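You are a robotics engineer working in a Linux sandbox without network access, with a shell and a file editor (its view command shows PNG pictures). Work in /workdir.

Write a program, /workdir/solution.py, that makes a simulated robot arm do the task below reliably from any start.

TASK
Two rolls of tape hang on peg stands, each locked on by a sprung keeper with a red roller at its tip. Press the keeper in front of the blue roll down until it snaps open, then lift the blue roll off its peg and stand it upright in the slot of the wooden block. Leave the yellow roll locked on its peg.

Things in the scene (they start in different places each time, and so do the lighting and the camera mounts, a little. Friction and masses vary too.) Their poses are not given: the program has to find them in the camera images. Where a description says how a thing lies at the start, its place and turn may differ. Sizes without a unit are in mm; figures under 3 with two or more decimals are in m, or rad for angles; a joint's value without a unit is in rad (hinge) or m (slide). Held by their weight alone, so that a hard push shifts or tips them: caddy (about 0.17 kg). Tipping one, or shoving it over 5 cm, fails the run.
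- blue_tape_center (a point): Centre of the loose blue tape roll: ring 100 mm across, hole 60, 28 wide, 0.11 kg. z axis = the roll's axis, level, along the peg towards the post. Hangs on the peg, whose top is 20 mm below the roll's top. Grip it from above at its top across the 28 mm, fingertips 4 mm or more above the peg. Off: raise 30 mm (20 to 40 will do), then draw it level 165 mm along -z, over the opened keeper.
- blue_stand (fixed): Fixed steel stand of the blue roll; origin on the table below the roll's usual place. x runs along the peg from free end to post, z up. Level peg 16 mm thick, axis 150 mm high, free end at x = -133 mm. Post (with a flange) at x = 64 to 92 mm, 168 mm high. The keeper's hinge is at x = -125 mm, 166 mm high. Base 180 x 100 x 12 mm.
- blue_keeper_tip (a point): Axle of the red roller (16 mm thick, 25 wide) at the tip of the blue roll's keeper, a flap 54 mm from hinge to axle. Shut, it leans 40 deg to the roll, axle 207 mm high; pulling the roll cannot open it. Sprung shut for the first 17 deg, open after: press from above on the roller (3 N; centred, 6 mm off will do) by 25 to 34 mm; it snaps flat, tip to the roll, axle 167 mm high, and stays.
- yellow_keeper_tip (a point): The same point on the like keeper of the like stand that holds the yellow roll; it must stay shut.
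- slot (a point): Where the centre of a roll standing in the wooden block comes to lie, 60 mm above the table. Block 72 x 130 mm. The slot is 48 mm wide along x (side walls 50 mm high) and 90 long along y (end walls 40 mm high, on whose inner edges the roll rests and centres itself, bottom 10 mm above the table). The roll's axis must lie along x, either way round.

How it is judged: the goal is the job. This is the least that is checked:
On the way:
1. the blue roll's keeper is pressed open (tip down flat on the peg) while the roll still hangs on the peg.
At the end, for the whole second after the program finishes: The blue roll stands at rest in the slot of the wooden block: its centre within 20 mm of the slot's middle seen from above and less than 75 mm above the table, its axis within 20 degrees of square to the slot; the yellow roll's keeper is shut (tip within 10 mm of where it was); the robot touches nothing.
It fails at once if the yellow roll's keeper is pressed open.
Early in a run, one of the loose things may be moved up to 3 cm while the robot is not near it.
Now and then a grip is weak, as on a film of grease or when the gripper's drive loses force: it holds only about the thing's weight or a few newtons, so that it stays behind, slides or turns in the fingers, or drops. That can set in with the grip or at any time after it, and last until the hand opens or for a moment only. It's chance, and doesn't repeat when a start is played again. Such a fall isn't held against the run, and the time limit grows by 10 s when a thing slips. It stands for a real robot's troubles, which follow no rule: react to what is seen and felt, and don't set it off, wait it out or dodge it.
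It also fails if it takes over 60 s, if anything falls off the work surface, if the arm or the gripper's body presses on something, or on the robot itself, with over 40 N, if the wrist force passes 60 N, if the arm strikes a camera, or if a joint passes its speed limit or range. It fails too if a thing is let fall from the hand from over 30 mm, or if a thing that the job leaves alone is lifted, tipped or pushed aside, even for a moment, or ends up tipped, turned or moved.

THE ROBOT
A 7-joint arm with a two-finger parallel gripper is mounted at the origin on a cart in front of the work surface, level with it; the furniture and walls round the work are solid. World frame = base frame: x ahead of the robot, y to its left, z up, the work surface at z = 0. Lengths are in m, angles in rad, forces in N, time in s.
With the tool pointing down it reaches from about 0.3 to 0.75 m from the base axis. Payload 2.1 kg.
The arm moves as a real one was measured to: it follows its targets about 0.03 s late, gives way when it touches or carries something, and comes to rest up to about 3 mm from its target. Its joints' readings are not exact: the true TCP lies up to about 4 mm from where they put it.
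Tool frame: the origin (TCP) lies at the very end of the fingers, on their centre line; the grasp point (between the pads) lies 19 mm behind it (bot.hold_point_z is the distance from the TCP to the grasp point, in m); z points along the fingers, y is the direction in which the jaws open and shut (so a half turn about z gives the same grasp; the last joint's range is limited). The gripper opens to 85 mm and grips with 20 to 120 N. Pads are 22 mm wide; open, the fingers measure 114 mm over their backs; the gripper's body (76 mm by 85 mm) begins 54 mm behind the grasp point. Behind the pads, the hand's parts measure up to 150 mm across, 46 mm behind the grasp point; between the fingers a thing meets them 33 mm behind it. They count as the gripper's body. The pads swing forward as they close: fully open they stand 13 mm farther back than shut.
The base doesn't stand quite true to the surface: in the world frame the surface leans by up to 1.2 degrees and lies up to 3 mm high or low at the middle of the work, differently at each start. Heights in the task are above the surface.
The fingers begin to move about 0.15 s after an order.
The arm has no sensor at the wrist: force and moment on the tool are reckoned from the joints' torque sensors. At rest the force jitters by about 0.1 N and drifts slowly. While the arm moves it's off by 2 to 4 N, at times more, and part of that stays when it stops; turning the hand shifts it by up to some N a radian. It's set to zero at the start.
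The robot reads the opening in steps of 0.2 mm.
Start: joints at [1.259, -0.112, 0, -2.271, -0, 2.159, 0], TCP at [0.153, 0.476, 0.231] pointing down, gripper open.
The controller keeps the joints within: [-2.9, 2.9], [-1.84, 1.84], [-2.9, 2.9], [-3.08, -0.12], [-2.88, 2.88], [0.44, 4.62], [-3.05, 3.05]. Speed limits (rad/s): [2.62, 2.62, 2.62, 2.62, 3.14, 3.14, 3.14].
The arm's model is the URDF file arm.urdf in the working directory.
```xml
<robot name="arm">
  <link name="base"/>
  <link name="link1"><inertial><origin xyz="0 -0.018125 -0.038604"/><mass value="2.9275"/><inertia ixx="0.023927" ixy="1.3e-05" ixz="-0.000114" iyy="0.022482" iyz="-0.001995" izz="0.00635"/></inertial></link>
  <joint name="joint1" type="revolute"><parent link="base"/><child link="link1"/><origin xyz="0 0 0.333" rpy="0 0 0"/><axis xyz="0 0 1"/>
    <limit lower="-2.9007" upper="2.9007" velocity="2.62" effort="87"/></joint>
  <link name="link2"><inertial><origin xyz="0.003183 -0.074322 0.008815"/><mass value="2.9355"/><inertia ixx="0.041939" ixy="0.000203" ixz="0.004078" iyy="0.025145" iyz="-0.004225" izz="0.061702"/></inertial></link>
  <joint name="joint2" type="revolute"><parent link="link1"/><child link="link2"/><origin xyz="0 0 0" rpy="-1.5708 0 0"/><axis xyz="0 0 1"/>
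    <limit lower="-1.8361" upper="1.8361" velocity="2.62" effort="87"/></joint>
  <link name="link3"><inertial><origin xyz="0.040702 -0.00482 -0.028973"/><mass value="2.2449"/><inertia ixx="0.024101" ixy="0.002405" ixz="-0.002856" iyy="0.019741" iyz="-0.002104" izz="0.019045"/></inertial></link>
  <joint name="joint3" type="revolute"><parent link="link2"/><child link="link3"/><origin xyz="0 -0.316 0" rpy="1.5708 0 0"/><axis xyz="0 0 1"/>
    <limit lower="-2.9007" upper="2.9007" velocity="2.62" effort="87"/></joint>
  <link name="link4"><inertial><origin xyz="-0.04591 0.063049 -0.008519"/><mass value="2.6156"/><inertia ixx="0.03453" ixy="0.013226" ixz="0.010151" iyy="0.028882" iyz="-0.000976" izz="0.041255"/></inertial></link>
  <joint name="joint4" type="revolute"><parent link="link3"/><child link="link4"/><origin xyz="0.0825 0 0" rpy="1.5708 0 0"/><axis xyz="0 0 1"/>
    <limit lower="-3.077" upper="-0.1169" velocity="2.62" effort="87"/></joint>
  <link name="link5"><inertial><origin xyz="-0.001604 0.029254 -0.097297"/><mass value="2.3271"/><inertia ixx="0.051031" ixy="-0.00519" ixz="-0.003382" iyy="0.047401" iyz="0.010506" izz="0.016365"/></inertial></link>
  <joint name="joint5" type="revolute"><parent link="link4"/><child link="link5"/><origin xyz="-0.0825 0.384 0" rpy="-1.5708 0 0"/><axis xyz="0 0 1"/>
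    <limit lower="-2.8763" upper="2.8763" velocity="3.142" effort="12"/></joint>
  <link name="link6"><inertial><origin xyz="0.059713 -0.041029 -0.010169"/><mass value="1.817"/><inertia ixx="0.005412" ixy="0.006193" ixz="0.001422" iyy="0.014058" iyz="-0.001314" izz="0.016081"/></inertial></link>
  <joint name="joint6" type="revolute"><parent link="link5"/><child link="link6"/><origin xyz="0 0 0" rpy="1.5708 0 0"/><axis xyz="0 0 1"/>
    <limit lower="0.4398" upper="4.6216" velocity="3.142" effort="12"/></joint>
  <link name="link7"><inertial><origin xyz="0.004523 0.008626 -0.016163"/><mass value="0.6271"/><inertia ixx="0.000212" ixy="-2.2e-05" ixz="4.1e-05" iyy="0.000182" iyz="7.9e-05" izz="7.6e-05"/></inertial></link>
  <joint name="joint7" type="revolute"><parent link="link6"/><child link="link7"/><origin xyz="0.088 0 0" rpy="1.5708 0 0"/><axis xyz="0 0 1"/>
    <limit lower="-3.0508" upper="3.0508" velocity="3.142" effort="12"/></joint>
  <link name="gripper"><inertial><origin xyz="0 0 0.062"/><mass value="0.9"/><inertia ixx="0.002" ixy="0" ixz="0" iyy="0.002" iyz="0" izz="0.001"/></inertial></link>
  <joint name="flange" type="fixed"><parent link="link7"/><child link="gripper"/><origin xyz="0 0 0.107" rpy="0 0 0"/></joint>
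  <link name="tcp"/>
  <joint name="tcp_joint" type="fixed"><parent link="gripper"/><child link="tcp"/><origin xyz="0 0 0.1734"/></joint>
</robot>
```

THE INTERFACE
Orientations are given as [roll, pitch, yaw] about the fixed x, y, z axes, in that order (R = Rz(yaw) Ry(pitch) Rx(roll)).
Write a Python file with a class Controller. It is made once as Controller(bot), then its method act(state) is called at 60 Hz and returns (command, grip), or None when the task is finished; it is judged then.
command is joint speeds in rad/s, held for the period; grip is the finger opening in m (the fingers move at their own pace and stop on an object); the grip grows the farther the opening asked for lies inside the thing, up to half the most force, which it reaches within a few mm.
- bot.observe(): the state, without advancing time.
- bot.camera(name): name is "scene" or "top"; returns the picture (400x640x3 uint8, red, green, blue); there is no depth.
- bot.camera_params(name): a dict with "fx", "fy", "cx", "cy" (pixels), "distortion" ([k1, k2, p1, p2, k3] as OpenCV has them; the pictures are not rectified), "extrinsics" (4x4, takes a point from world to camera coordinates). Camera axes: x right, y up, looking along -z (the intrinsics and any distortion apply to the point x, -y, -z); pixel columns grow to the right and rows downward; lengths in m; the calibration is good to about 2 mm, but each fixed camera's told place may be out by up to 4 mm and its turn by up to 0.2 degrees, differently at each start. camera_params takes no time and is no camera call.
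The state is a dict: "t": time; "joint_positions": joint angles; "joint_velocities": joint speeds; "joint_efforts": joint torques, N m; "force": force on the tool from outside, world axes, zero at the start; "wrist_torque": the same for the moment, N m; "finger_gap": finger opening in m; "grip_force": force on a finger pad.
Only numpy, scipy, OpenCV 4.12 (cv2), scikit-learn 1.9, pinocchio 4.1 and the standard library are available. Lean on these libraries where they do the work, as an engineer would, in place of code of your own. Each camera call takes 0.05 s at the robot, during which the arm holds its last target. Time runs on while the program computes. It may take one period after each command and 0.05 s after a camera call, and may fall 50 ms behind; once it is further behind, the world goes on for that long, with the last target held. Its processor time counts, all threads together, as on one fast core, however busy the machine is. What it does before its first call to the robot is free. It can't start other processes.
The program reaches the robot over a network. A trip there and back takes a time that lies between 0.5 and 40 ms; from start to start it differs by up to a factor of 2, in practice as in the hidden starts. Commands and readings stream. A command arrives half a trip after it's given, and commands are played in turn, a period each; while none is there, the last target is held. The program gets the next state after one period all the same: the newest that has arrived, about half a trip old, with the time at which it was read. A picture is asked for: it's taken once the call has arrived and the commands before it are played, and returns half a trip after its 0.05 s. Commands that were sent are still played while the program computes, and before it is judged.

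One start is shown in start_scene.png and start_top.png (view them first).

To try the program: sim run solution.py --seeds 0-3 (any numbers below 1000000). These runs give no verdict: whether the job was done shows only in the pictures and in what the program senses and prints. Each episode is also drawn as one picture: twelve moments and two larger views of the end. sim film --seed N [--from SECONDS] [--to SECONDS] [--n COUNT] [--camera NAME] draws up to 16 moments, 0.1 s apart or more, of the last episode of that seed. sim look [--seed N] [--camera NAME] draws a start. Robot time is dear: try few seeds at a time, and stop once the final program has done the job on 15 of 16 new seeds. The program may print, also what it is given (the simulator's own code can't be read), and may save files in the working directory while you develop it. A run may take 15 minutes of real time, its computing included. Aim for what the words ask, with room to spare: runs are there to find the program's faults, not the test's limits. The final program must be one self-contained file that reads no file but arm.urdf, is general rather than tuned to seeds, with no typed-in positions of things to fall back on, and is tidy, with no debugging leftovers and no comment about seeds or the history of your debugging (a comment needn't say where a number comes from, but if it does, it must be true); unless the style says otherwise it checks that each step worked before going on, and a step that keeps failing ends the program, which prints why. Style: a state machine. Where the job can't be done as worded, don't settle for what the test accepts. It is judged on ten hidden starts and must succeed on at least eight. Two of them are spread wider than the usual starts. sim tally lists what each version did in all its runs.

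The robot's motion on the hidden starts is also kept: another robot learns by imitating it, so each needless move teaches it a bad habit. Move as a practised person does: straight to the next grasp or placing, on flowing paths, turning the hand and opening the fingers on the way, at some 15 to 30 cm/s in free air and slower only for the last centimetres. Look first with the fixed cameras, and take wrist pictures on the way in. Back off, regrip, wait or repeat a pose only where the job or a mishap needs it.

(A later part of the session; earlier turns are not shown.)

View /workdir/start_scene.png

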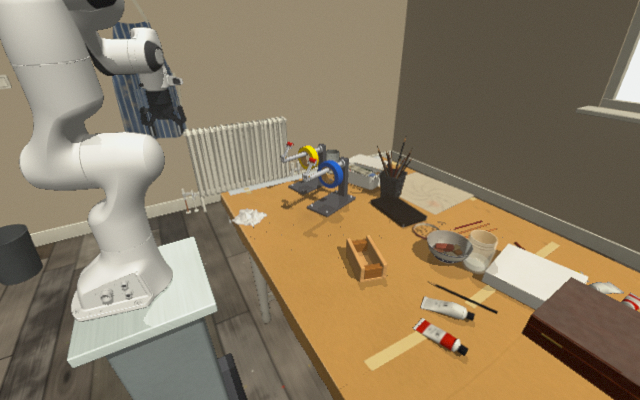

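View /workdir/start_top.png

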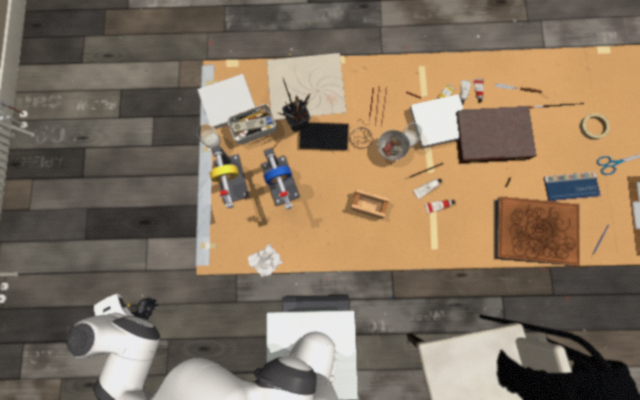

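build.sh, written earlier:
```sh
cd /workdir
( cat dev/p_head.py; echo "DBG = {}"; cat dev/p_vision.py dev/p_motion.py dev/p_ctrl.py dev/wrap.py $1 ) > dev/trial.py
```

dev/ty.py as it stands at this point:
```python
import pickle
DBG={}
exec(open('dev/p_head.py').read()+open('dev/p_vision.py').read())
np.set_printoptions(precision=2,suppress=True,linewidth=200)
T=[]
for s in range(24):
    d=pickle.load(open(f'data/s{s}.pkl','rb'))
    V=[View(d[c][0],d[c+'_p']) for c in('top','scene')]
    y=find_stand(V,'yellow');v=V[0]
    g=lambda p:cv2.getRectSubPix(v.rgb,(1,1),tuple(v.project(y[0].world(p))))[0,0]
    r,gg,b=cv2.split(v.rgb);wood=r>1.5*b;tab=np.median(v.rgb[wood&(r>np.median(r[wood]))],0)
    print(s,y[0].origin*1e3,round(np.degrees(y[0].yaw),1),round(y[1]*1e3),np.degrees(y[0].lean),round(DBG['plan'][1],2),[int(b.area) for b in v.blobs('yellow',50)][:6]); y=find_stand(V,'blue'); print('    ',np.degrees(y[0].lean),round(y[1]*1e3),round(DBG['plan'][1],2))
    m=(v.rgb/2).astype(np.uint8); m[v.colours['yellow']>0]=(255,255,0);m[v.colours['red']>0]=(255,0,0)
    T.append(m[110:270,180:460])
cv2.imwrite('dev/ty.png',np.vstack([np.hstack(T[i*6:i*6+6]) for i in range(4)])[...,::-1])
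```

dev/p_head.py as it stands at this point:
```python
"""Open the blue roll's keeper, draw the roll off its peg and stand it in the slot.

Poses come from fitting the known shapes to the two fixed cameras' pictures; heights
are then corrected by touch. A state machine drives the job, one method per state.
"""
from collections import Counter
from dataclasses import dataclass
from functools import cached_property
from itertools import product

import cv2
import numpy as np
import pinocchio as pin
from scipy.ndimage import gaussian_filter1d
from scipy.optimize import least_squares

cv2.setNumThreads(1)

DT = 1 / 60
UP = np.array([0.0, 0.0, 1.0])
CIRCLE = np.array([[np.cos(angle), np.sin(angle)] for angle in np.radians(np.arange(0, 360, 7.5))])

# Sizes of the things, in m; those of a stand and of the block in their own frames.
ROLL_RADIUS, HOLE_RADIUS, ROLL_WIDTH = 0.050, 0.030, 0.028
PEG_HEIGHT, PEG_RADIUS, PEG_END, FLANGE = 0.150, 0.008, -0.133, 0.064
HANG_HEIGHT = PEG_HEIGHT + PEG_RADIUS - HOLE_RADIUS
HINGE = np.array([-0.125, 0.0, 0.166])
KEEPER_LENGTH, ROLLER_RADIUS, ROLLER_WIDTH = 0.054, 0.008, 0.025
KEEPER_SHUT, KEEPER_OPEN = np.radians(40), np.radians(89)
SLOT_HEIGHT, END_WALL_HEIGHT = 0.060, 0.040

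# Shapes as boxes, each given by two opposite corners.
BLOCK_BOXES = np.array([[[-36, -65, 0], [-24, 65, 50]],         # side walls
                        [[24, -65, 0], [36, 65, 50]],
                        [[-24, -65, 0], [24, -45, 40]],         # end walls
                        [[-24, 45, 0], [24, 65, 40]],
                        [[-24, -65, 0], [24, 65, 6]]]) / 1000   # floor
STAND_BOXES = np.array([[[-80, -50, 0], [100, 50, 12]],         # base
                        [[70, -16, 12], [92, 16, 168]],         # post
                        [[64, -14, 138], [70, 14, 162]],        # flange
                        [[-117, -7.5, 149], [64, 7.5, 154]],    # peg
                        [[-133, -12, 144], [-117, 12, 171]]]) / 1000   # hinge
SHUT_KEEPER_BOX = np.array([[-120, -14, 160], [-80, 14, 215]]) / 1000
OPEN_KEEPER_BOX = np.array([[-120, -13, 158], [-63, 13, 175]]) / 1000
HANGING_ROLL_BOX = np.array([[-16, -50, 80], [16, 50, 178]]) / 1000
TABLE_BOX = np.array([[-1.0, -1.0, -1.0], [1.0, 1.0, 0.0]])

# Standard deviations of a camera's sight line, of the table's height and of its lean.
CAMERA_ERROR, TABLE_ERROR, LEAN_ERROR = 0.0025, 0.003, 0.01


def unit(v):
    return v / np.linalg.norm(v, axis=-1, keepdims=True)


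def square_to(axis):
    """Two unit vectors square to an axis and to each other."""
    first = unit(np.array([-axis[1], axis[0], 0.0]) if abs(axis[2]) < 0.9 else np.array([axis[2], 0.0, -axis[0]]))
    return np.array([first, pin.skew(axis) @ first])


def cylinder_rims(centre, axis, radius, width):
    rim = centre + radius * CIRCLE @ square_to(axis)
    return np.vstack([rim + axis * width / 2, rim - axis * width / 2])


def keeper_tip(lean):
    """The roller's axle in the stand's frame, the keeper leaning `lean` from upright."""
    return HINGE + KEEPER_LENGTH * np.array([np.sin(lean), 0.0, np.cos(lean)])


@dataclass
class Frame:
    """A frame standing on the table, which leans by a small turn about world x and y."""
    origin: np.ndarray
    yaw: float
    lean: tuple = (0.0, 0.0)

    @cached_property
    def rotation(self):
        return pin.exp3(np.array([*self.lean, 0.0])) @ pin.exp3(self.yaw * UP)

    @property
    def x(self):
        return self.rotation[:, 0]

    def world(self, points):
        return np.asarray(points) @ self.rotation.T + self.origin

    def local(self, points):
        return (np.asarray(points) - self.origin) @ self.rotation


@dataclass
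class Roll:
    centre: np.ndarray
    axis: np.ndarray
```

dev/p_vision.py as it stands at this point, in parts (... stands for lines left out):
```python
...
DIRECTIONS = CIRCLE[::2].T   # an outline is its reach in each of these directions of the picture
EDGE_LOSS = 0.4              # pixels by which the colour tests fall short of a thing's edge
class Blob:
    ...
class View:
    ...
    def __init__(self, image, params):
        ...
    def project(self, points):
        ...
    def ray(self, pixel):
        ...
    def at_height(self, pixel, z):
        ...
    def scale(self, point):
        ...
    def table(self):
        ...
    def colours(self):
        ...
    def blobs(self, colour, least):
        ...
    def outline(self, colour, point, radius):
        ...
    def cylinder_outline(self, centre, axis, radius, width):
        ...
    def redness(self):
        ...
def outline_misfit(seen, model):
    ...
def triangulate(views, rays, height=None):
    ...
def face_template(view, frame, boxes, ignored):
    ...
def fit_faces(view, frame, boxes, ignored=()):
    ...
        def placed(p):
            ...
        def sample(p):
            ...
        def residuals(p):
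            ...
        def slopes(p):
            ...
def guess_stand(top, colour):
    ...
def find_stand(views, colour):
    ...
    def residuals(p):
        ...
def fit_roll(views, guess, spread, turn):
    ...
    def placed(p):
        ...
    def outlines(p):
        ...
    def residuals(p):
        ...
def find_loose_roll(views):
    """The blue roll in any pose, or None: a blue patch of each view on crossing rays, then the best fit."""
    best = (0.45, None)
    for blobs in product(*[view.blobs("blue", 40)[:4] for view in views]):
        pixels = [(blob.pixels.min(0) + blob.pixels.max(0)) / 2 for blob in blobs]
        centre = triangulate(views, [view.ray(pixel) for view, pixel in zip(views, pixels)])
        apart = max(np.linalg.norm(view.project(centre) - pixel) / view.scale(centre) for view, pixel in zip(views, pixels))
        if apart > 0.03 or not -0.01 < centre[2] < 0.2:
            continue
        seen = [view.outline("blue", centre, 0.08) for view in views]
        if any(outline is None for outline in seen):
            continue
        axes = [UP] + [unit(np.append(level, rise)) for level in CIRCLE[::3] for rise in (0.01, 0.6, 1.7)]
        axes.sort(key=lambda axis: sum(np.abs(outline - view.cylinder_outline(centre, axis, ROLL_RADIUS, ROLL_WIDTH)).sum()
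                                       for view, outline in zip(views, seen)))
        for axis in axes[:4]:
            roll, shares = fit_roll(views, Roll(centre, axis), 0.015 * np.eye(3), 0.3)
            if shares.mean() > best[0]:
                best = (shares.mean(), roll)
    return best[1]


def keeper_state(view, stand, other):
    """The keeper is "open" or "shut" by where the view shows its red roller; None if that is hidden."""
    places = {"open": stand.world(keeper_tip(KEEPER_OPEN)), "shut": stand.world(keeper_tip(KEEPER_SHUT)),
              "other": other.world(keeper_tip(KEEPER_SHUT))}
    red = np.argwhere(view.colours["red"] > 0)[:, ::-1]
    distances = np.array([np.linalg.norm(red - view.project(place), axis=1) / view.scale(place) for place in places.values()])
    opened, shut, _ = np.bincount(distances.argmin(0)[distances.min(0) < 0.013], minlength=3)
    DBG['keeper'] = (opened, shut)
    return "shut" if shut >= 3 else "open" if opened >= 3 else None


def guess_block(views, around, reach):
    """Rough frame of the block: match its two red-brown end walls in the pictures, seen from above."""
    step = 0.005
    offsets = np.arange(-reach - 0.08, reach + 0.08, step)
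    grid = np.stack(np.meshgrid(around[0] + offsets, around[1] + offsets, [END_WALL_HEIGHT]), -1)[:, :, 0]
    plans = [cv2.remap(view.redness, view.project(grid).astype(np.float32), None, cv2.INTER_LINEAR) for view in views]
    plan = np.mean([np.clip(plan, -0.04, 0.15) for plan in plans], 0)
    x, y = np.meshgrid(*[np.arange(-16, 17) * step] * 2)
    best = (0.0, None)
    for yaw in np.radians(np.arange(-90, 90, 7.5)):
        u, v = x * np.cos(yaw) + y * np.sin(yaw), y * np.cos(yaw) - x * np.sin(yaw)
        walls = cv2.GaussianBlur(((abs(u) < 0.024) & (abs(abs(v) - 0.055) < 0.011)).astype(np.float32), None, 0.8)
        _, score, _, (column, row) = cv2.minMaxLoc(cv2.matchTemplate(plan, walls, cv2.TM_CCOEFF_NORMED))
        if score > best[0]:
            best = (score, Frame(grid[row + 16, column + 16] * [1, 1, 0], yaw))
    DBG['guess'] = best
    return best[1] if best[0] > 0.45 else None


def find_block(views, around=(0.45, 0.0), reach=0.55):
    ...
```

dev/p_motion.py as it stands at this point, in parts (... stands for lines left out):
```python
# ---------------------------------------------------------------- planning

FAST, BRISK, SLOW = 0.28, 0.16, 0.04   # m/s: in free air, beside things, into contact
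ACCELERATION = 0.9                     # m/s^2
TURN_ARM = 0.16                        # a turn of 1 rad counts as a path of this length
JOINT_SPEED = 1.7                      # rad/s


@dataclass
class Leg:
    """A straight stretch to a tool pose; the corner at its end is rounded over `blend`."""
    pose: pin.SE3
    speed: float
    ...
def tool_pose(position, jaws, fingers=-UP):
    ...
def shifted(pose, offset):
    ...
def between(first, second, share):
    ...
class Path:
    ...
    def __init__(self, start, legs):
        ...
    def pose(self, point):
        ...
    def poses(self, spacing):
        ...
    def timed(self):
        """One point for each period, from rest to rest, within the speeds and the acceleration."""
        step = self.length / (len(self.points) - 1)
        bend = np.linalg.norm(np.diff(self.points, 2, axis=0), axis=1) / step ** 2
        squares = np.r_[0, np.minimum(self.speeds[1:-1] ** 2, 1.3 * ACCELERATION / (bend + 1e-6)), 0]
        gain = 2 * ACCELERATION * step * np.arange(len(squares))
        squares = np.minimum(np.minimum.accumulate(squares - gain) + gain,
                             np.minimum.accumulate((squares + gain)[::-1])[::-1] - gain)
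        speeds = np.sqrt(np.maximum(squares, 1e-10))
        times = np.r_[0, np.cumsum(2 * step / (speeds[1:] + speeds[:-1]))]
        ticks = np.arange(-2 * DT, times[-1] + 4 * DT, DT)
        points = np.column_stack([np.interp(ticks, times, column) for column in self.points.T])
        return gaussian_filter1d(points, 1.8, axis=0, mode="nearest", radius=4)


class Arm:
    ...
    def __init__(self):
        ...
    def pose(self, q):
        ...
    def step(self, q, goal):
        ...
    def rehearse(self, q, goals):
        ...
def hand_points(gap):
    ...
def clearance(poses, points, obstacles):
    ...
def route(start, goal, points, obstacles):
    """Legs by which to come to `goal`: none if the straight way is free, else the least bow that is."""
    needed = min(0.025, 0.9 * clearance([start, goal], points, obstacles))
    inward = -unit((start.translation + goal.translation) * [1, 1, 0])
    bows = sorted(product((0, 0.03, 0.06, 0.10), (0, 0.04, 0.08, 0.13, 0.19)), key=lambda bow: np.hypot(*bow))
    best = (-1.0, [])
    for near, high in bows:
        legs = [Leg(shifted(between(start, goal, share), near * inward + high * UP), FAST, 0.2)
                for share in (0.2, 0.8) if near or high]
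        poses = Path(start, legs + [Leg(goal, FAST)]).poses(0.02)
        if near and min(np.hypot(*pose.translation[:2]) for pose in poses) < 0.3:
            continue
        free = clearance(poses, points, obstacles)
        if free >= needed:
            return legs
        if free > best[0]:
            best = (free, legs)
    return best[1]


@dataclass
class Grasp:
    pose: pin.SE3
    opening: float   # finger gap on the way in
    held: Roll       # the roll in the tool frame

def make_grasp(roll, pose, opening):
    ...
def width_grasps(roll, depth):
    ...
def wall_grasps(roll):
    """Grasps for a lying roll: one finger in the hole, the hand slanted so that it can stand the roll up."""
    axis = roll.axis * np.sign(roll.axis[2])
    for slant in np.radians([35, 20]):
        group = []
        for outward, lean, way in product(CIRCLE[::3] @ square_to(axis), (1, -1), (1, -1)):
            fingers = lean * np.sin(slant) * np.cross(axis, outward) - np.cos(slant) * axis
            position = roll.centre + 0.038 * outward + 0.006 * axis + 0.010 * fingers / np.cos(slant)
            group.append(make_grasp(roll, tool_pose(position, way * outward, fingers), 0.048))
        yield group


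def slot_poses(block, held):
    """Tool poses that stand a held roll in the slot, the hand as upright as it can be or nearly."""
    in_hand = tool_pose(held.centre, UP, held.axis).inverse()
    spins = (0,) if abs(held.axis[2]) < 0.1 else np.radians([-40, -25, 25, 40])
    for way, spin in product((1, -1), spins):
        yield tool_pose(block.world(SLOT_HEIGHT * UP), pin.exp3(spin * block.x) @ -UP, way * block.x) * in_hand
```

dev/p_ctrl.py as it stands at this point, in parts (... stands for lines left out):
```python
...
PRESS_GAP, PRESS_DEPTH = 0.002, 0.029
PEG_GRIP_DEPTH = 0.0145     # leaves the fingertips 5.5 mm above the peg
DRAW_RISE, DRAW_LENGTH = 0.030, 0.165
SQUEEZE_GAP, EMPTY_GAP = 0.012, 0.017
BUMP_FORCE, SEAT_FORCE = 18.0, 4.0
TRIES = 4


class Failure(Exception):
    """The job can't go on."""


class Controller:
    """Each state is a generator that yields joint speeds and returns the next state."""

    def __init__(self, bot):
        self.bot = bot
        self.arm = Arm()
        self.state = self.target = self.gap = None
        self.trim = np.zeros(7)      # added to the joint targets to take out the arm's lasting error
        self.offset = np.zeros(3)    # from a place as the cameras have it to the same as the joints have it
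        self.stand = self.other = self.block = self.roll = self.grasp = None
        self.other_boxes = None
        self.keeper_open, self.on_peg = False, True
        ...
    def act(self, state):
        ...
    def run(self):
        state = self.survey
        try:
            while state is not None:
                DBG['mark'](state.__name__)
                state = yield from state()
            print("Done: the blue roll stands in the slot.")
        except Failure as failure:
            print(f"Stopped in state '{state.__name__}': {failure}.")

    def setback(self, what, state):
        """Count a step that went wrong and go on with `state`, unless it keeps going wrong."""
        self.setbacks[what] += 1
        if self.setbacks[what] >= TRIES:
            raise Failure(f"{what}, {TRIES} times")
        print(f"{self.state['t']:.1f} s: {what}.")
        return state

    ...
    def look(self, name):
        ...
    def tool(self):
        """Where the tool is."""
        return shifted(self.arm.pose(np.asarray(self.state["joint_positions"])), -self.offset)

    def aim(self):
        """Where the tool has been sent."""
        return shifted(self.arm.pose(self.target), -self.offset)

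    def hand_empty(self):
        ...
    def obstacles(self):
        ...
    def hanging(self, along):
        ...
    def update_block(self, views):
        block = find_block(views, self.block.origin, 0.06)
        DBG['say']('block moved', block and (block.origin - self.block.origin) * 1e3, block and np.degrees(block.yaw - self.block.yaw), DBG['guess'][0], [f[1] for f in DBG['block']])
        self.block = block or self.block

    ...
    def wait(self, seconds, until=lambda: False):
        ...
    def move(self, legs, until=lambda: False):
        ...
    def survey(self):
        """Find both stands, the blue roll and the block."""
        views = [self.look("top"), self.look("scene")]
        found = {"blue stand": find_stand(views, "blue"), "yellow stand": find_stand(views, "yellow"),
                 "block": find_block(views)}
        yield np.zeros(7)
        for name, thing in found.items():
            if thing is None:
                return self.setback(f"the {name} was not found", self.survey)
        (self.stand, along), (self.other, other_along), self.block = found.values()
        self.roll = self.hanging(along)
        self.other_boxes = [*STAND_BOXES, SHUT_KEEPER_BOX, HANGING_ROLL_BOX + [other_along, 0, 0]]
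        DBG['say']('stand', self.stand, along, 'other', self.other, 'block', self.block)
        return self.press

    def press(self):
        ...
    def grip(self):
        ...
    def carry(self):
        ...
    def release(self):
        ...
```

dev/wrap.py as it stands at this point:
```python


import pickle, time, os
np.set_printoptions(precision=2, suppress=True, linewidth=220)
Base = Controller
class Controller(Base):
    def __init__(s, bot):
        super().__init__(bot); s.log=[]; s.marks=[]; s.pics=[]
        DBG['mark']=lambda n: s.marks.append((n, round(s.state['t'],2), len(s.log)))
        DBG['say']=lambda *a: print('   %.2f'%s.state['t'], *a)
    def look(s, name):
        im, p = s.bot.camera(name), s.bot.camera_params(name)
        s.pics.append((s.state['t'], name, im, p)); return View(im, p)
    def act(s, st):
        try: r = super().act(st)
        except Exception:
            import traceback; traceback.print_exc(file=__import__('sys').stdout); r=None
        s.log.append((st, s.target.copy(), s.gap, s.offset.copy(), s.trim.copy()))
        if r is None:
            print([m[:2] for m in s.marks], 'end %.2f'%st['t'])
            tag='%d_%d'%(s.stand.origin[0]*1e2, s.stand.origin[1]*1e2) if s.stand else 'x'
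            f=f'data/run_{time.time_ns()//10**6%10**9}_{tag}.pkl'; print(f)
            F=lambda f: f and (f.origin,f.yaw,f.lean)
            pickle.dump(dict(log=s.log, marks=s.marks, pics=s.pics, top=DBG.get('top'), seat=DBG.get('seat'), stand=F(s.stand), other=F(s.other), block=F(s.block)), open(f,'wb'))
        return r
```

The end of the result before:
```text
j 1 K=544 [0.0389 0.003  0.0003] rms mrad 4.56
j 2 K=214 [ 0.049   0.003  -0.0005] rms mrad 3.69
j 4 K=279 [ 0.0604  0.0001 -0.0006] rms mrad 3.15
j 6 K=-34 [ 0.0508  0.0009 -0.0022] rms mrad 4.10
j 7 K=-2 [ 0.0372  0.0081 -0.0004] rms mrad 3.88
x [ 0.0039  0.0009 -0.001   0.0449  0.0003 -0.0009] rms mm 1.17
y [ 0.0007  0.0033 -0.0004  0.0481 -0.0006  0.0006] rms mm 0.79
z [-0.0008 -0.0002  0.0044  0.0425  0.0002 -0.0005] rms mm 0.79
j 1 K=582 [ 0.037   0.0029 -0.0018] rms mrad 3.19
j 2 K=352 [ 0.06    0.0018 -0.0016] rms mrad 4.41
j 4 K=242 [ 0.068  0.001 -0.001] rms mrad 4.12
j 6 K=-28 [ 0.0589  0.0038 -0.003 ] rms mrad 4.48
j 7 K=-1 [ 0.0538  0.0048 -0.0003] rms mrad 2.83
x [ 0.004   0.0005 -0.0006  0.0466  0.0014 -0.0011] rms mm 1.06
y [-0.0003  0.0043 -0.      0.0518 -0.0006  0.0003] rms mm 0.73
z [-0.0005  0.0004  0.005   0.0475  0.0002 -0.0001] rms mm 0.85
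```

```bash
cd /workdir; python3 - <<'E'
h=open('dev/p_head.py').read()
h=h.replace("KEEPER_SHUT, KEEPER_OPEN = np.radians(40), np.radians(89)","KEEPER_SHUT, KEEPER_OPEN = np.radians(40), np.radians(76)   # open, it rests on a springy stop short of flat")
h=h.replace("[[-117, -7.5, 149], [64, 7.5, 154]],    # peg","[[-117, -7, 143], [64, 7, 158]],        # peg")
h=h.replace("[[-120, -13, 158], [-63, 13, 175]]","[[-117, -14, 158], [-64, 14, 187]]")
h=h.replace("import Counter","import Counter, deque")
open('dev/p_head.py','w').write(h)
s=open('dev/p_vision.py').read()
a=s.index('    places = {"open"');b=s.index('def guess_block')
s=s[:a]+'''    red = np.argwhere(view.colours["red"] > 0)[:, ::-1]

    def near(point, radius):
        return np.linalg.norm(red - view.project(point), axis=1) < radius * view.scale(point)

    own = ~near(other.world(keeper_tip(KEEPER_SHUT)), 0.02)
    opened, shut = [np.sum(own & near(stand.world(keeper_tip(lean)), 0.013)) for lean in (KEEPER_OPEN, KEEPER_SHUT)]
    DBG['keeper'] = (int(opened), int(shut))
    return None if max(opened, shut) < 3 else "shut" if shut > 2 * opened else "open"


'''+s[b:]
open('dev/p_vision.py','w').write(s)
m=open('dev/p_motion.py').read()
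m=m.replace("JOINT_SPEED = 1.7                      # rad/s","JOINT_SPEED = 1.7                      # rad/s\nARM_SWING = 17.0                       # rad/s, the frequency at which the arm sways about its target")
a=m.index('        ticks = np.arange');b=m.index('\n\nclass Arm')
m=m[:a]+'''        ticks = np.arange(-5 * DT, times[-1] + 7 * DT, DT)
        points = np.column_stack([np.interp(ticks, times, column) for column in self.points.T])
        points = gaussian_filter1d(points, 2.5, axis=0, mode="nearest")
        lead = np.diff(np.pad(points[:, :3], ((1, 1), (0, 0)), mode="edge"), 2, axis=0) / (DT * ARM_SWING) ** 2
        points[:, :3] += lead   # leading by the acceleration keeps the arm from swaying
        return points
'''+m[b:]
m=m.replace("0.006 * axis + 0.010","0.008 * axis + 0.010")
a=m.index('def slot_poses')
m=m[:a]+'''def standing_poses(held, centre, axis):
    """Tool poses that hold the roll on a level axis, either way round, the hand as upright as it can be or nearly."""
    in_hand = tool_pose(held.centre, UP, held.axis).inverse()
    spins = (0,) if abs(held.axis[2]) < 0.1 else np.radians([-40, -25, 25, 40])
    return [tool_pose(centre, pin.exp3(spin * axis) @ -UP, way * axis) * in_hand for way, spin in product((1, -1), spins)]


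def nearest(poses, reference):
    """The pose that is turned least from a reference."""
    return max(poses, key=lambda pose: np.trace(pose.rotation.T @ reference.rotation))


def drawn_back(pose, distance):
    return shifted(pose, -distance * pose.rotation[:, 2])


'''
m=m.replace("    held: Roll       # the roll in the tool frame\n","    held: Roll       # the roll in the tool frame\n")
open('dev/p_motion.py','w').write(m)
E
cat > dev/p_ctrl.py <<'E'
# ---------------------------------------------------------------- the job

PRESS_GAP, SQUEEZE_GAP, EMPTY_GAP = 0.002, 0.012, 0.017
PRESS_AIMS = (-0.001, -0.006, 0.004, -0.003)   # along the peg from the roller, for each try
PEG_GRIP_DEPTH = 0.0145                        # leaves the fingertips 5.5 mm above the peg
FREE_GRIP_DEPTH = 0.022
OVER_ROLLER, OVER_HINGE = 0.165, 0.160         # heights of the roll's centre as it is drawn off
DRAWN_OFF = -0.165                             # the roll's place along the peg when it is free
TOUCH_FORCE, SEAT_FORCE, HOME_FORCE, BUMP_FORCE, FIRM_GRIP = 0.6, 5.0, 6.5, 11.0, 20.0
TRIES = 4


class Failure(Exception):
    """The job can't go on."""


class Controller:
    """Each state is a generator that yields joint speeds and returns the next state.

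    survey -> press -> reach -> grip -> carry -> release -> done; after a mishap the job
    goes on by way of lift_off, put_back, hover or search.
    """

    def __init__(self, bot):
        self.bot = bot
        self.arm = Arm()
        self.state = self.target = self.gap = self.home = None
        self.forces = deque(maxlen=30)
        self.offset = np.zeros(3)    # from a place as the cameras have it to the same as the joints have it
        self.stand = self.other = self.other_boxes = self.block = None
        self.roll = self.grasp = self.seat = None
        self.keeper_open, self.on_peg = False, True
        self.setbacks = Counter()
        self.machine = self.run()

    def act(self, state):
        self.state = state
        self.forces.append(np.array(state["force"]))
        if self.target is None:
            self.target, self.gap = np.array(state["joint_positions"]), min(state["finger_gap"], 0.085)
            self.home = self.aim()
        speeds = next(self.machine, None)
        return None if speeds is None else (speeds, self.gap)

    def run(self):
        state = self.survey
        try:
            while state is not None:
                DBG['mark'](state.__name__)
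                state = yield from state()
            print("Done: the blue roll stands in the slot.")
        except Failure as failure:
            print(f"Stopped in state '{state.__name__}': {failure}.")

    def setback(self, what, state):
        """Count a step that went wrong and go on with `state`, unless it keeps going wrong."""
        self.setbacks[what] += 1
        if self.setbacks[what] >= TRIES:
            raise Failure(f"{what}, {TRIES} times")
        print(f"{self.state['t']:.1f} s: {what}.")
        return state

    # ---- senses

    def look(self, name):
        return View(self.bot.camera(name), self.bot.camera_params(name))

    def tool(self):
        """Where the tool is."""
        return shifted(self.arm.pose(np.asarray(self.state["joint_positions"])), -self.offset)

    def aim(self):
        """Where the tool has been sent."""
        return shifted(self.arm.pose(self.target), -self.offset)

    def hand_empty(self):
        return self.state["finger_gap"] < EMPTY_GAP

    def grip_firm(self):
        return self.state["grip_force"] > FIRM_GRIP and not self.hand_empty()

    def push_from_below(self):
        """The upward force's rise in the last moment; its level is not to be trusted in motion."""
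        upward = np.array(self.forces)[:, 2]
        return upward[-1] - np.median(upward[-18:])

    def bumped(self):
        sizes = np.linalg.norm(self.forces, axis=1)
        return sizes[-2:].min() - sizes.min() > BUMP_FORCE and sizes[-1] > sizes[-4:].min() + 1

    def update_block(self, views):
        block = find_block(views, self.block.origin, 0.07)
        DBG['say']('block moved', block and (block.origin - self.block.origin) * 1e3, block and round(np.degrees(block.yaw - self.block.yaw), 1), round(DBG['guess'][0], 2), np.array([f[1] for f in DBG['block']]))
        self.block = block or self.block

    def hanging(self, along):
        return Roll(self.stand.world([along, 0, HANG_HEIGHT]), self.stand.x)

    def see_hanging(self, scene, along):
        """The roll's place on the bare part of the peg, if the view shows it there, near `along`."""
        roll, (share,) = fit_roll([scene], self.hanging(along), self.stand.rotation.T * [[0.025], [0.001], [0.001]], 0.02)
        along = self.stand.local(roll.centre)[0]
        DBG['say']('hanging', round(along * 1e3, 1), round(share, 2))
        return along if share > 0.4 and along > OPEN_KEEPER_BOX[1, 0] else None

    def in_slot(self, roll):
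        off = self.block.local(roll.centre) - SLOT_HEIGHT * UP
        return bool(np.all(abs(off) < [0.014, 0.014, 0.011]) and abs(roll.axis @ self.block.x) > np.cos(0.25))

    def held_along(self):
        """The place along the peg of the roll in the hand."""
        return self.stand.local(self.tool().act(self.grasp.held.centre))[0]

    # ---- plans

    def obstacles(self):
        keeper = OPEN_KEEPER_BOX if self.keeper_open else SHUT_KEEPER_BOX
        table = Frame(self.block.origin, 0.0, self.stand.lean)
        return [(self.stand, [*STAND_BOXES, keeper]), (self.other, self.other_boxes),
                (self.block, BLOCK_BOXES), (table, [TABLE_BOX])]

    def seats(self, grasp):
        return standing_poses(grasp.held, self.block.world(SLOT_HEIGHT * UP), self.block.x)

    def choose_grasp(self):
        """The most natural grasp with room for the hand that also lets the arm stand the roll in the slot."""
        obstacles, groups = self.obstacles(), []
        if abs(self.roll.axis[2]) < 0.75:
            groups += width_grasps(self.roll, PEG_GRIP_DEPTH if self.on_peg else FREE_GRIP_DEPTH)
        if abs(self.roll.axis[2]) > 0.5:
            groups += wall_grasps(self.roll)
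        for group in groups:
            options = []
            for grasp in group:
                hand = np.vstack([hand_points(grasp.opening), hand_points(ROLL_WIDTH)])
                if clearance([grasp.pose, drawn_back(grasp.pose, 0.03)], hand, obstacles) < 0.003:
                    continue
                there = self.arm.rehearse(self.target, [drawn_back(grasp.pose, 0.05), grasp.pose])
                for seat in self.seats(grasp) if there else []:
                    if clearance([seat], hand, obstacles[:2]) < 0.005 or clearance([seat], hand, obstacles[2:]) < 0.008:
                        continue
                    placed = self.arm.rehearse(there[0], [shifted(grasp.pose, 0.04 * UP), shifted(seat, 0.09 * UP), seat])
                    if placed:
                        options.append((there[1] + placed[1], grasp, seat))
            if options:
                DBG['say']('options', len(options), [round(o[0], 1) for o in options][:20])
                return min(options, key=lambda option: option[0])[1:]
        raise Failure("the roll lies where the hand can't grip it")

    def over_peg(self, along, height):
        return nearest(standing_poses(self.grasp.held, self.stand.world([along, 0, height]), self.stand.x), self.aim())

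    # ---- motions

    def wait(self, seconds, until=lambda: False):
        for _ in range(round(seconds / DT)):
            yield np.zeros(7)
            if until():
                return

    def move(self, legs, until=lambda: False):
        """Follow legs. Return "arrived", or brake and return "stopped" if `until` comes true or "bumped"."""
        path = Path(self.aim(), legs)
        points = path.timed()
        place, pace, outcome = 0.0, 1.0, "arrived"
        while place < len(points) - 1 and pace > 0:
            if outcome == "arrived":
                outcome = "stopped" if until() else "bumped" if self.bumped() else outcome
            place = min(place + pace, len(points) - 1)
            index = min(int(place), len(points) - 2)
            stride = points[index + 1] - points[index]
            goal = shifted(path.pose(points[index] + (place - index) * stride), self.offset)
            speeds = (self.arm.step(self.target, goal) - self.target) / DT
            excess = np.abs(speeds).max() / JOINT_SPEED
            if outcome == "arrived":
                pace = min(1.0, pace + 0.03, pace / max(excess, 1e-6))
            else:
                pace -= 4 * ACCELERATION * DT ** 2 / (np.linalg.norm(stride) + 1e-9)
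            speeds /= max(1.0, excess / 1.15)
            self.target = self.target + speeds * DT
            yield speeds
        return outcome

    # ---- states of the job

    def survey(self):
        """Find both stands, the blue roll and the block."""
        views = [self.look("top"), self.look("scene")]
        found = {"blue stand": find_stand(views, "blue"), "yellow stand": find_stand(views, "yellow"),
                 "block": find_block(views)}
        yield from self.wait(DT)
        for name, thing in found.items():
            if thing is None:
                return self.setback(f"the {name} was not found", self.survey)
        (self.stand, along), (self.other, other_along), self.block = found.values()
        self.roll = self.hanging(along)
        self.other_boxes = [*STAND_BOXES, SHUT_KEEPER_BOX, HANGING_ROLL_BOX + [other_along, 0, 0]]
        DBG['say']('stand', self.stand.origin * 1e3, round(np.degrees(self.stand.yaw)), round(along * 1e3, 1), 'other', self.other.origin * 1e3, round(np.degrees(self.other.yaw)), 'block', self.block.origin * 1e3, round(np.degrees(self.block.yaw)))
        return self.press

    def press(self):
        """Press the roller with the shut fingertips, along its arc, until it has snapped and is felt on its stop."""
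        failed = "the keeper did not open"
        top = self.stand.world(keeper_tip(KEEPER_SHUT) + [PRESS_AIMS[self.setbacks[failed]], 0, ROLLER_RADIUS])
        top = nearest([tool_pose(top, way * self.stand.x) for way in (1, -1)], self.aim())
        above, touches = shifted(top, 0.045 * UP), []

        def depth():
            return top.translation[2] - self.tool().translation[2]

        def pressed_home():
            if self.state["grip_force"] > TOUCH_FORCE:
                touches.append(depth())
            return depth() > 0.018 and self.push_from_below() > HOME_FORCE

        self.gap = PRESS_GAP
        legs = route(self.aim(), above, hand_points(PRESS_GAP), self.obstacles())
        legs += [Leg(above, FAST, 0.035), Leg(shifted(top, 0.010 * UP), BRISK), Leg(shifted(top, -0.004 * UP), SLOW, 0.004),
                 Leg(shifted(top, 0.010 * self.stand.x - 0.020 * UP), 1.5 * SLOW, 0.005),
                 Leg(shifted(top, 0.010 * self.stand.x - 0.050 * UP), 1.2 * SLOW)]
        outcome = yield from self.move(legs, pressed_home)
        scene = self.look("scene")
        seen = keeper_state(scene, self.stand, self.other)
        DBG['say']('press', outcome, 'touch', touches and round(touches[0] * 1e3, 1), 'depth', round(depth() * 1e3, 1), seen, DBG['keeper'])
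        if outcome != "stopped" or seen == "shut":
            return self.setback(failed, self.lift_off)
        self.keeper_open = True
        if touches and abs(touches[0]) < 0.008:
            self.offset = self.offset - touches[0] * UP
        before = self.stand.local(self.roll.centre)[0]
        along = self.see_hanging(scene, before)
        if along is not None and abs(along - before) > 0.005:
            self.roll = self.hanging(along)
        return self.reach

    def reach(self):
        """Bring the opening fingers round the roll."""
        self.grasp, self.seat = self.choose_grasp()
        self.gap = self.grasp.opening
        before = drawn_back(self.grasp.pose, 0.036 if self.on_peg else 0.06)
        rise = min(before.translation[2] - self.aim().translation[2], 0.04)
        start = shifted(self.aim(), max(rise, 0) * UP)
        legs = [Leg(start, BRISK, 0.015)] if rise > 0.003 else []
        legs += route(start, before, hand_points(self.gap), self.obstacles())
        legs += [Leg(before, FAST, 0.02), Leg(self.grasp.pose, 0.08)]
        outcome = yield from self.move(legs)
        if outcome != "arrived":
            return self.setback("the hand met something on its way to the roll", self.search)
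        return self.grip

    def grip(self):
        """Close the fingers; while they move, see where the block is now and that the keeper is still open."""
        self.gap = SQUEEZE_GAP
        yield from self.wait(DT)
        views = [self.look("top"), self.look("scene")]
        self.update_block(views)
        if self.on_peg and keeper_state(views[1], self.stand, self.other) == "shut":
            self.keeper_open = False
            return self.setback("the keeper is shut again", self.lift_off)
        yield from self.wait(0.7, lambda: self.grip_firm() or self.hand_empty())
        DBG['say']('grip', round(self.state["finger_gap"] * 1e3, 1), round(self.state["grip_force"]), DBG['keeper'])
        if self.hand_empty() or self.state["finger_gap"] > 0.038:
            return self.setback("the fingers missed the roll", self.search)
        if not self.grip_firm():
            self.gap = self.grasp.opening
            yield from self.wait(0.6, lambda: self.state["finger_gap"] > 0.034)
            return self.setback("the grip is weak", self.grip)
        return self.carry

    def carry(self):
        """In one movement draw the roll off the peg, or lift it, take it to the block and lower it until it rests."""
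        seat = self.seat = nearest(self.seats(self.grasp), self.seat)
        above, held = shifted(seat, 0.095 * UP), self.grasp.held
        if self.on_peg:
            along = self.held_along()
            legs = [Leg(self.over_peg(along, OVER_ROLLER), 0.12, 0.012), Leg(self.over_peg(-0.095, OVER_ROLLER), BRISK, 0.01)]
            if along < -0.09:
                legs = [Leg(self.over_peg(along, OVER_HINGE), 0.12, 0.004)]
            legs.append(Leg(self.over_peg(DRAWN_OFF - 0.02, OVER_HINGE - 0.002), 0.2, 0.025))
        else:
            rise = above.act(held.centre)[2] - self.aim().act(held.centre)[2]
            legs = [Leg(shifted(self.aim(), max(rise, 0.01) * UP), 0.2, 0.04)]
        points = np.vstack([hand_points(ROLL_WIDTH), cylinder_rims(held.centre, held.axis, ROLL_RADIUS, ROLL_WIDTH)[::2]])
        legs += route(legs[-1].pose, above, points, self.obstacles())
        legs += [Leg(above, FAST, 0.04), Leg(shifted(seat, 0.035 * UP), 0.13), Leg(shifted(seat, 0.012 * UP), 2 * SLOW),
                 Leg(shifted(seat, -0.012 * UP), 0.75 * SLOW)]

        def over_slot():
            off = self.tool().translation - seat.translation
            return np.hypot(*off[:2]) < 0.015 and off[2] < 0.05

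        def must_stop():
            self.on_peg = self.on_peg and self.held_along() > PEG_END - ROLL_WIDTH / 2
            weak = self.on_peg and self.held_along() > PEG_END + 0.03 and not self.grip_firm()
            return self.hand_empty() or weak or (over_slot() and self.push_from_below() > SEAT_FORCE)

        DBG['seat'] = seat.translation
        outcome = yield from self.move(legs, must_stop)
        DBG['say']('carry', outcome, len(legs), (self.tool().translation - seat.translation) * 1e3)
        if self.hand_empty():
            return self.setback("the roll slipped from the fingers", self.search)
        if self.on_peg:
            return self.setback("the roll caught or the grip gave way on the peg", self.put_back)
        if outcome == "arrived" or not over_slot() or self.tool().translation[2] > seat.translation[2] + 0.022:
            return self.setback("the roll did not come to rest in the slot", self.hover)
        return self.release

    def release(self):
        """Let go, draw the hand back and see that the roll stands in the slot."""
        self.gap = self.grasp.opening
        yield from self.wait(0.8, lambda: self.state["finger_gap"] > 0.034)
        yield from self.move([Leg(drawn_back(self.aim(), 0.065), FAST)])
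        slot = Roll(self.block.world(SLOT_HEIGHT * UP), self.block.x)
        roll, (share,) = fit_roll([self.look("scene")], slot, 0.006 * np.eye(3), 0.1)
        DBG['say']('final', self.block.local(roll.centre) * 1e3, roll.axis @ self.block.rotation, round(share, 2))
        if share < 0.35 or not self.in_slot(roll):
            return self.setback("the roll is not seen in the slot", self.search)
        return None

    # ---- states after a mishap

    def lift_off(self):
        """Take the fingers up, clear of the keeper, for another press."""
        if self.state["finger_gap"] > EMPTY_GAP:
            self.gap = self.grasp.opening
            yield from self.wait(0.4)
        clear = self.stand.world(keeper_tip(KEEPER_SHUT))[2] + 0.045
        yield from self.move([Leg(shifted(self.aim(), (clear - self.aim().translation[2]) * UP), BRISK)])
        return self.press

    def put_back(self):
        """Hang the roll on the bare peg again, to grip it afresh."""
        along = max(self.held_along(), -0.015)
        height = self.stand.local(self.aim().act(self.grasp.held.centre))[2]
        legs = [Leg(self.over_peg(along, height), 0.1, 0.008), Leg(self.over_peg(along, HANG_HEIGHT), SLOW)]
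        yield from self.move(legs, lambda: self.hand_empty() or (self.held_along() > along - 0.005
                                                                 and self.push_from_below() > SEAT_FORCE))
        return self.search

    def hover(self):
        """Raise the roll and see again where the block is and how the roll sits in the hand."""
        rise = max(self.seat.translation[2] + 0.11 - self.aim().translation[2], 0.03)
        yield from self.move([Leg(shifted(self.aim(), rise * UP), BRISK)], self.hand_empty)
        if self.hand_empty():
            return self.search
        scene, tool, held = self.look("scene"), self.tool(), self.grasp.held
        self.update_block([scene])
        guess = Roll(tool.act(held.centre), tool.rotation @ held.axis)
        roll, (share,) = fit_roll([scene], guess, 0.008 * np.eye(3), 0.03)
        DBG['say']('held', (roll.centre - guess.centre) * 1e3, round(share, 2))
        if share > 0.5:
            held.centre = tool.actInv(roll.centre)
        return self.carry

    def search(self):
        """Find the roll again: under the hand on the peg, or else anywhere, with the arm out of the way."""
        self.gap = self.grasp.opening
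        yield from self.wait(0.35)
        along = self.see_hanging(self.look("scene"), self.held_along()) if self.on_peg else None
        if along is not None:
            self.roll = self.hanging(along)
            return self.reach
        start = drawn_back(self.aim(), 0.05)
        bearing = min(np.arctan2(*start.translation[1::-1]) + 0.6, np.arctan2(*self.home.translation[1::-1]))
        aside = tool_pose(np.array([0.36 * np.cos(bearing), 0.36 * np.sin(bearing), 0.28]), self.stand.x)
        aside = nearest([aside, tool_pose(aside.translation, -self.stand.x)], start)
        legs = route(start, aside, hand_points(self.gap), self.obstacles())
        yield from self.move([Leg(start, BRISK, 0.03), *legs, Leg(aside, FAST)])
        roll = last = None
        for _ in range(12):
            views = [self.look("top"), self.look("scene")]
            last, roll = roll, find_loose_roll(views)
            DBG['say']('loose', roll and (roll.centre * 1e3, roll.axis), DBG.get('loose'))
            yield from self.wait(0.1)
            if roll is None or (last and np.linalg.norm(roll.centre - last.centre) < 0.003):
                break
        if roll is None:
            return self.setback("the roll was not found", self.search)
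        self.update_block(views)
        if self.in_slot(roll):
            return None
        along, aside, height = self.stand.local(roll.centre)
        self.on_peg = PEG_END - 0.015 < along < FLANGE and abs(aside) < 0.025 and height > HANG_HEIGHT - 0.015
        self.roll = self.hanging(along) if self.on_peg and height < HANG_HEIGHT + 0.006 else roll
        return self.reach
E
sed -i 's/    return best\[1\]\n\n\ndef keeper/XX/' dev/p_vision.py; python3 - <<'E'
s=open('/workdir/dev/p_vision.py').read()
s=s.replace("                best = (shares.mean(), roll)\n","                best = (shares.mean(), roll)\n                DBG['loose'] = shares\n")
open('/workdir/dev/p_vision.py','w').write(s)
E
sed -i 's/, s.trim.copy()//' dev/wrap.py; sed -i "s/^    return d/    d['off']=np.array([l[3] for l in L]);return d/" dev/plot.py
sh dev/build.sh; sim run dev/trial.py --seeds 2-3;  python3 dev/plot.py data/run_*
```

View /workdir/dev/plot.png

```text
seed 2: ran (11.9 s, 0.32 s of it while the program computed)
  peaks (forces smoothed over 0.04 s; joint_speed as a share of its limit): {'wrist_N': 8.53, 'joint_speed': 0.29}
  printed:
       0.37 stand [561.85 316.2    2.56] -1 3.0 other [626.35   3.06   0.19] 2 block [ 429.55 -213.02   -1.3 ] -7
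       3.03 press stopped touch -1.3 depth 28.3 open (5, 0)
       3.03 hanging -0.3 1.0
       3.03 options 3 [np.float64(2.6), np.float64(5.3), np.float64(7.8)]
       4.30 block moved [14.66 10.24  0.05] 0.1 0.74 [0.86 0.84]
       4.64 grip 26.3 60 (7, 0)
       9.59 carry stopped 7 [ 1.04 -0.76 -7.78]
       10.54 final [-1.75  2.43 55.89] [ 1.   -0.04 -0.01] 0.67
    Done: the blue roll stands in the slot.
    [('survey', 0.0), ('press', 0.37), ('reach', 3.03), ('grip', 4.28), ('carry', 4.64), ('release', 9.59)] end 10.54
    data/run_222198525_56_31.pkl
seed 3: ran (11.92 s, 0.28 s of it while the program computed)
  peaks (forces smoothed over 0.04 s; joint_speed as a share of its limit): {'wrist_N': 12.79, 'joint_speed': 0.3}
  printed:
       0.34 stand [598.99  86.32  -0.8 ] 14 -0.8 other [553.47 245.77  -0.86] -8 block [ 390.08 -174.42   -1.14] -23
       3.77 press stopped touch 0.3 depth 31.8 open (7, 0)
       3.77 hanging -2.0 1.0
       3.77 options 3 [np.float64(2.3), np.float64(4.9), np.float64(6.9)]
    4.1 s: the hand met something on its way to the roll.
       4.42 hanging -3.7 0.71
       4.42 options 3 [np.float64(2.2), np.float64(4.9), np.float64(6.9)]
       5.60 block moved [20.6  -8.06 -0.04] 0.2 0.71 [0.96 0.87]
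       5.94 grip 26.3 60 (21, 0)
       9.59 carry stopped 7 [ 0.72 -0.48 -4.21]
       10.56 final [ 1.58  4.22 60.75] [ 1.   -0.06 -0.01] 0.58
    Done: the blue roll stands in the slot.
    [('survey', 0.0), ('press', 0.34), ('reach', 3.77), ('search', 4.08), ('reach', 4.42), ('grip', 5.58), ('carry', 5.94), ('release', 9.59)] end 10.56
    data/run_222191679_59_8.pkl
seed 2 drawn, picture: /workdir/pics/film_32_2.png
seed 3 drawn, picture: /workdir/pics/film_32_3.png
2 run
```

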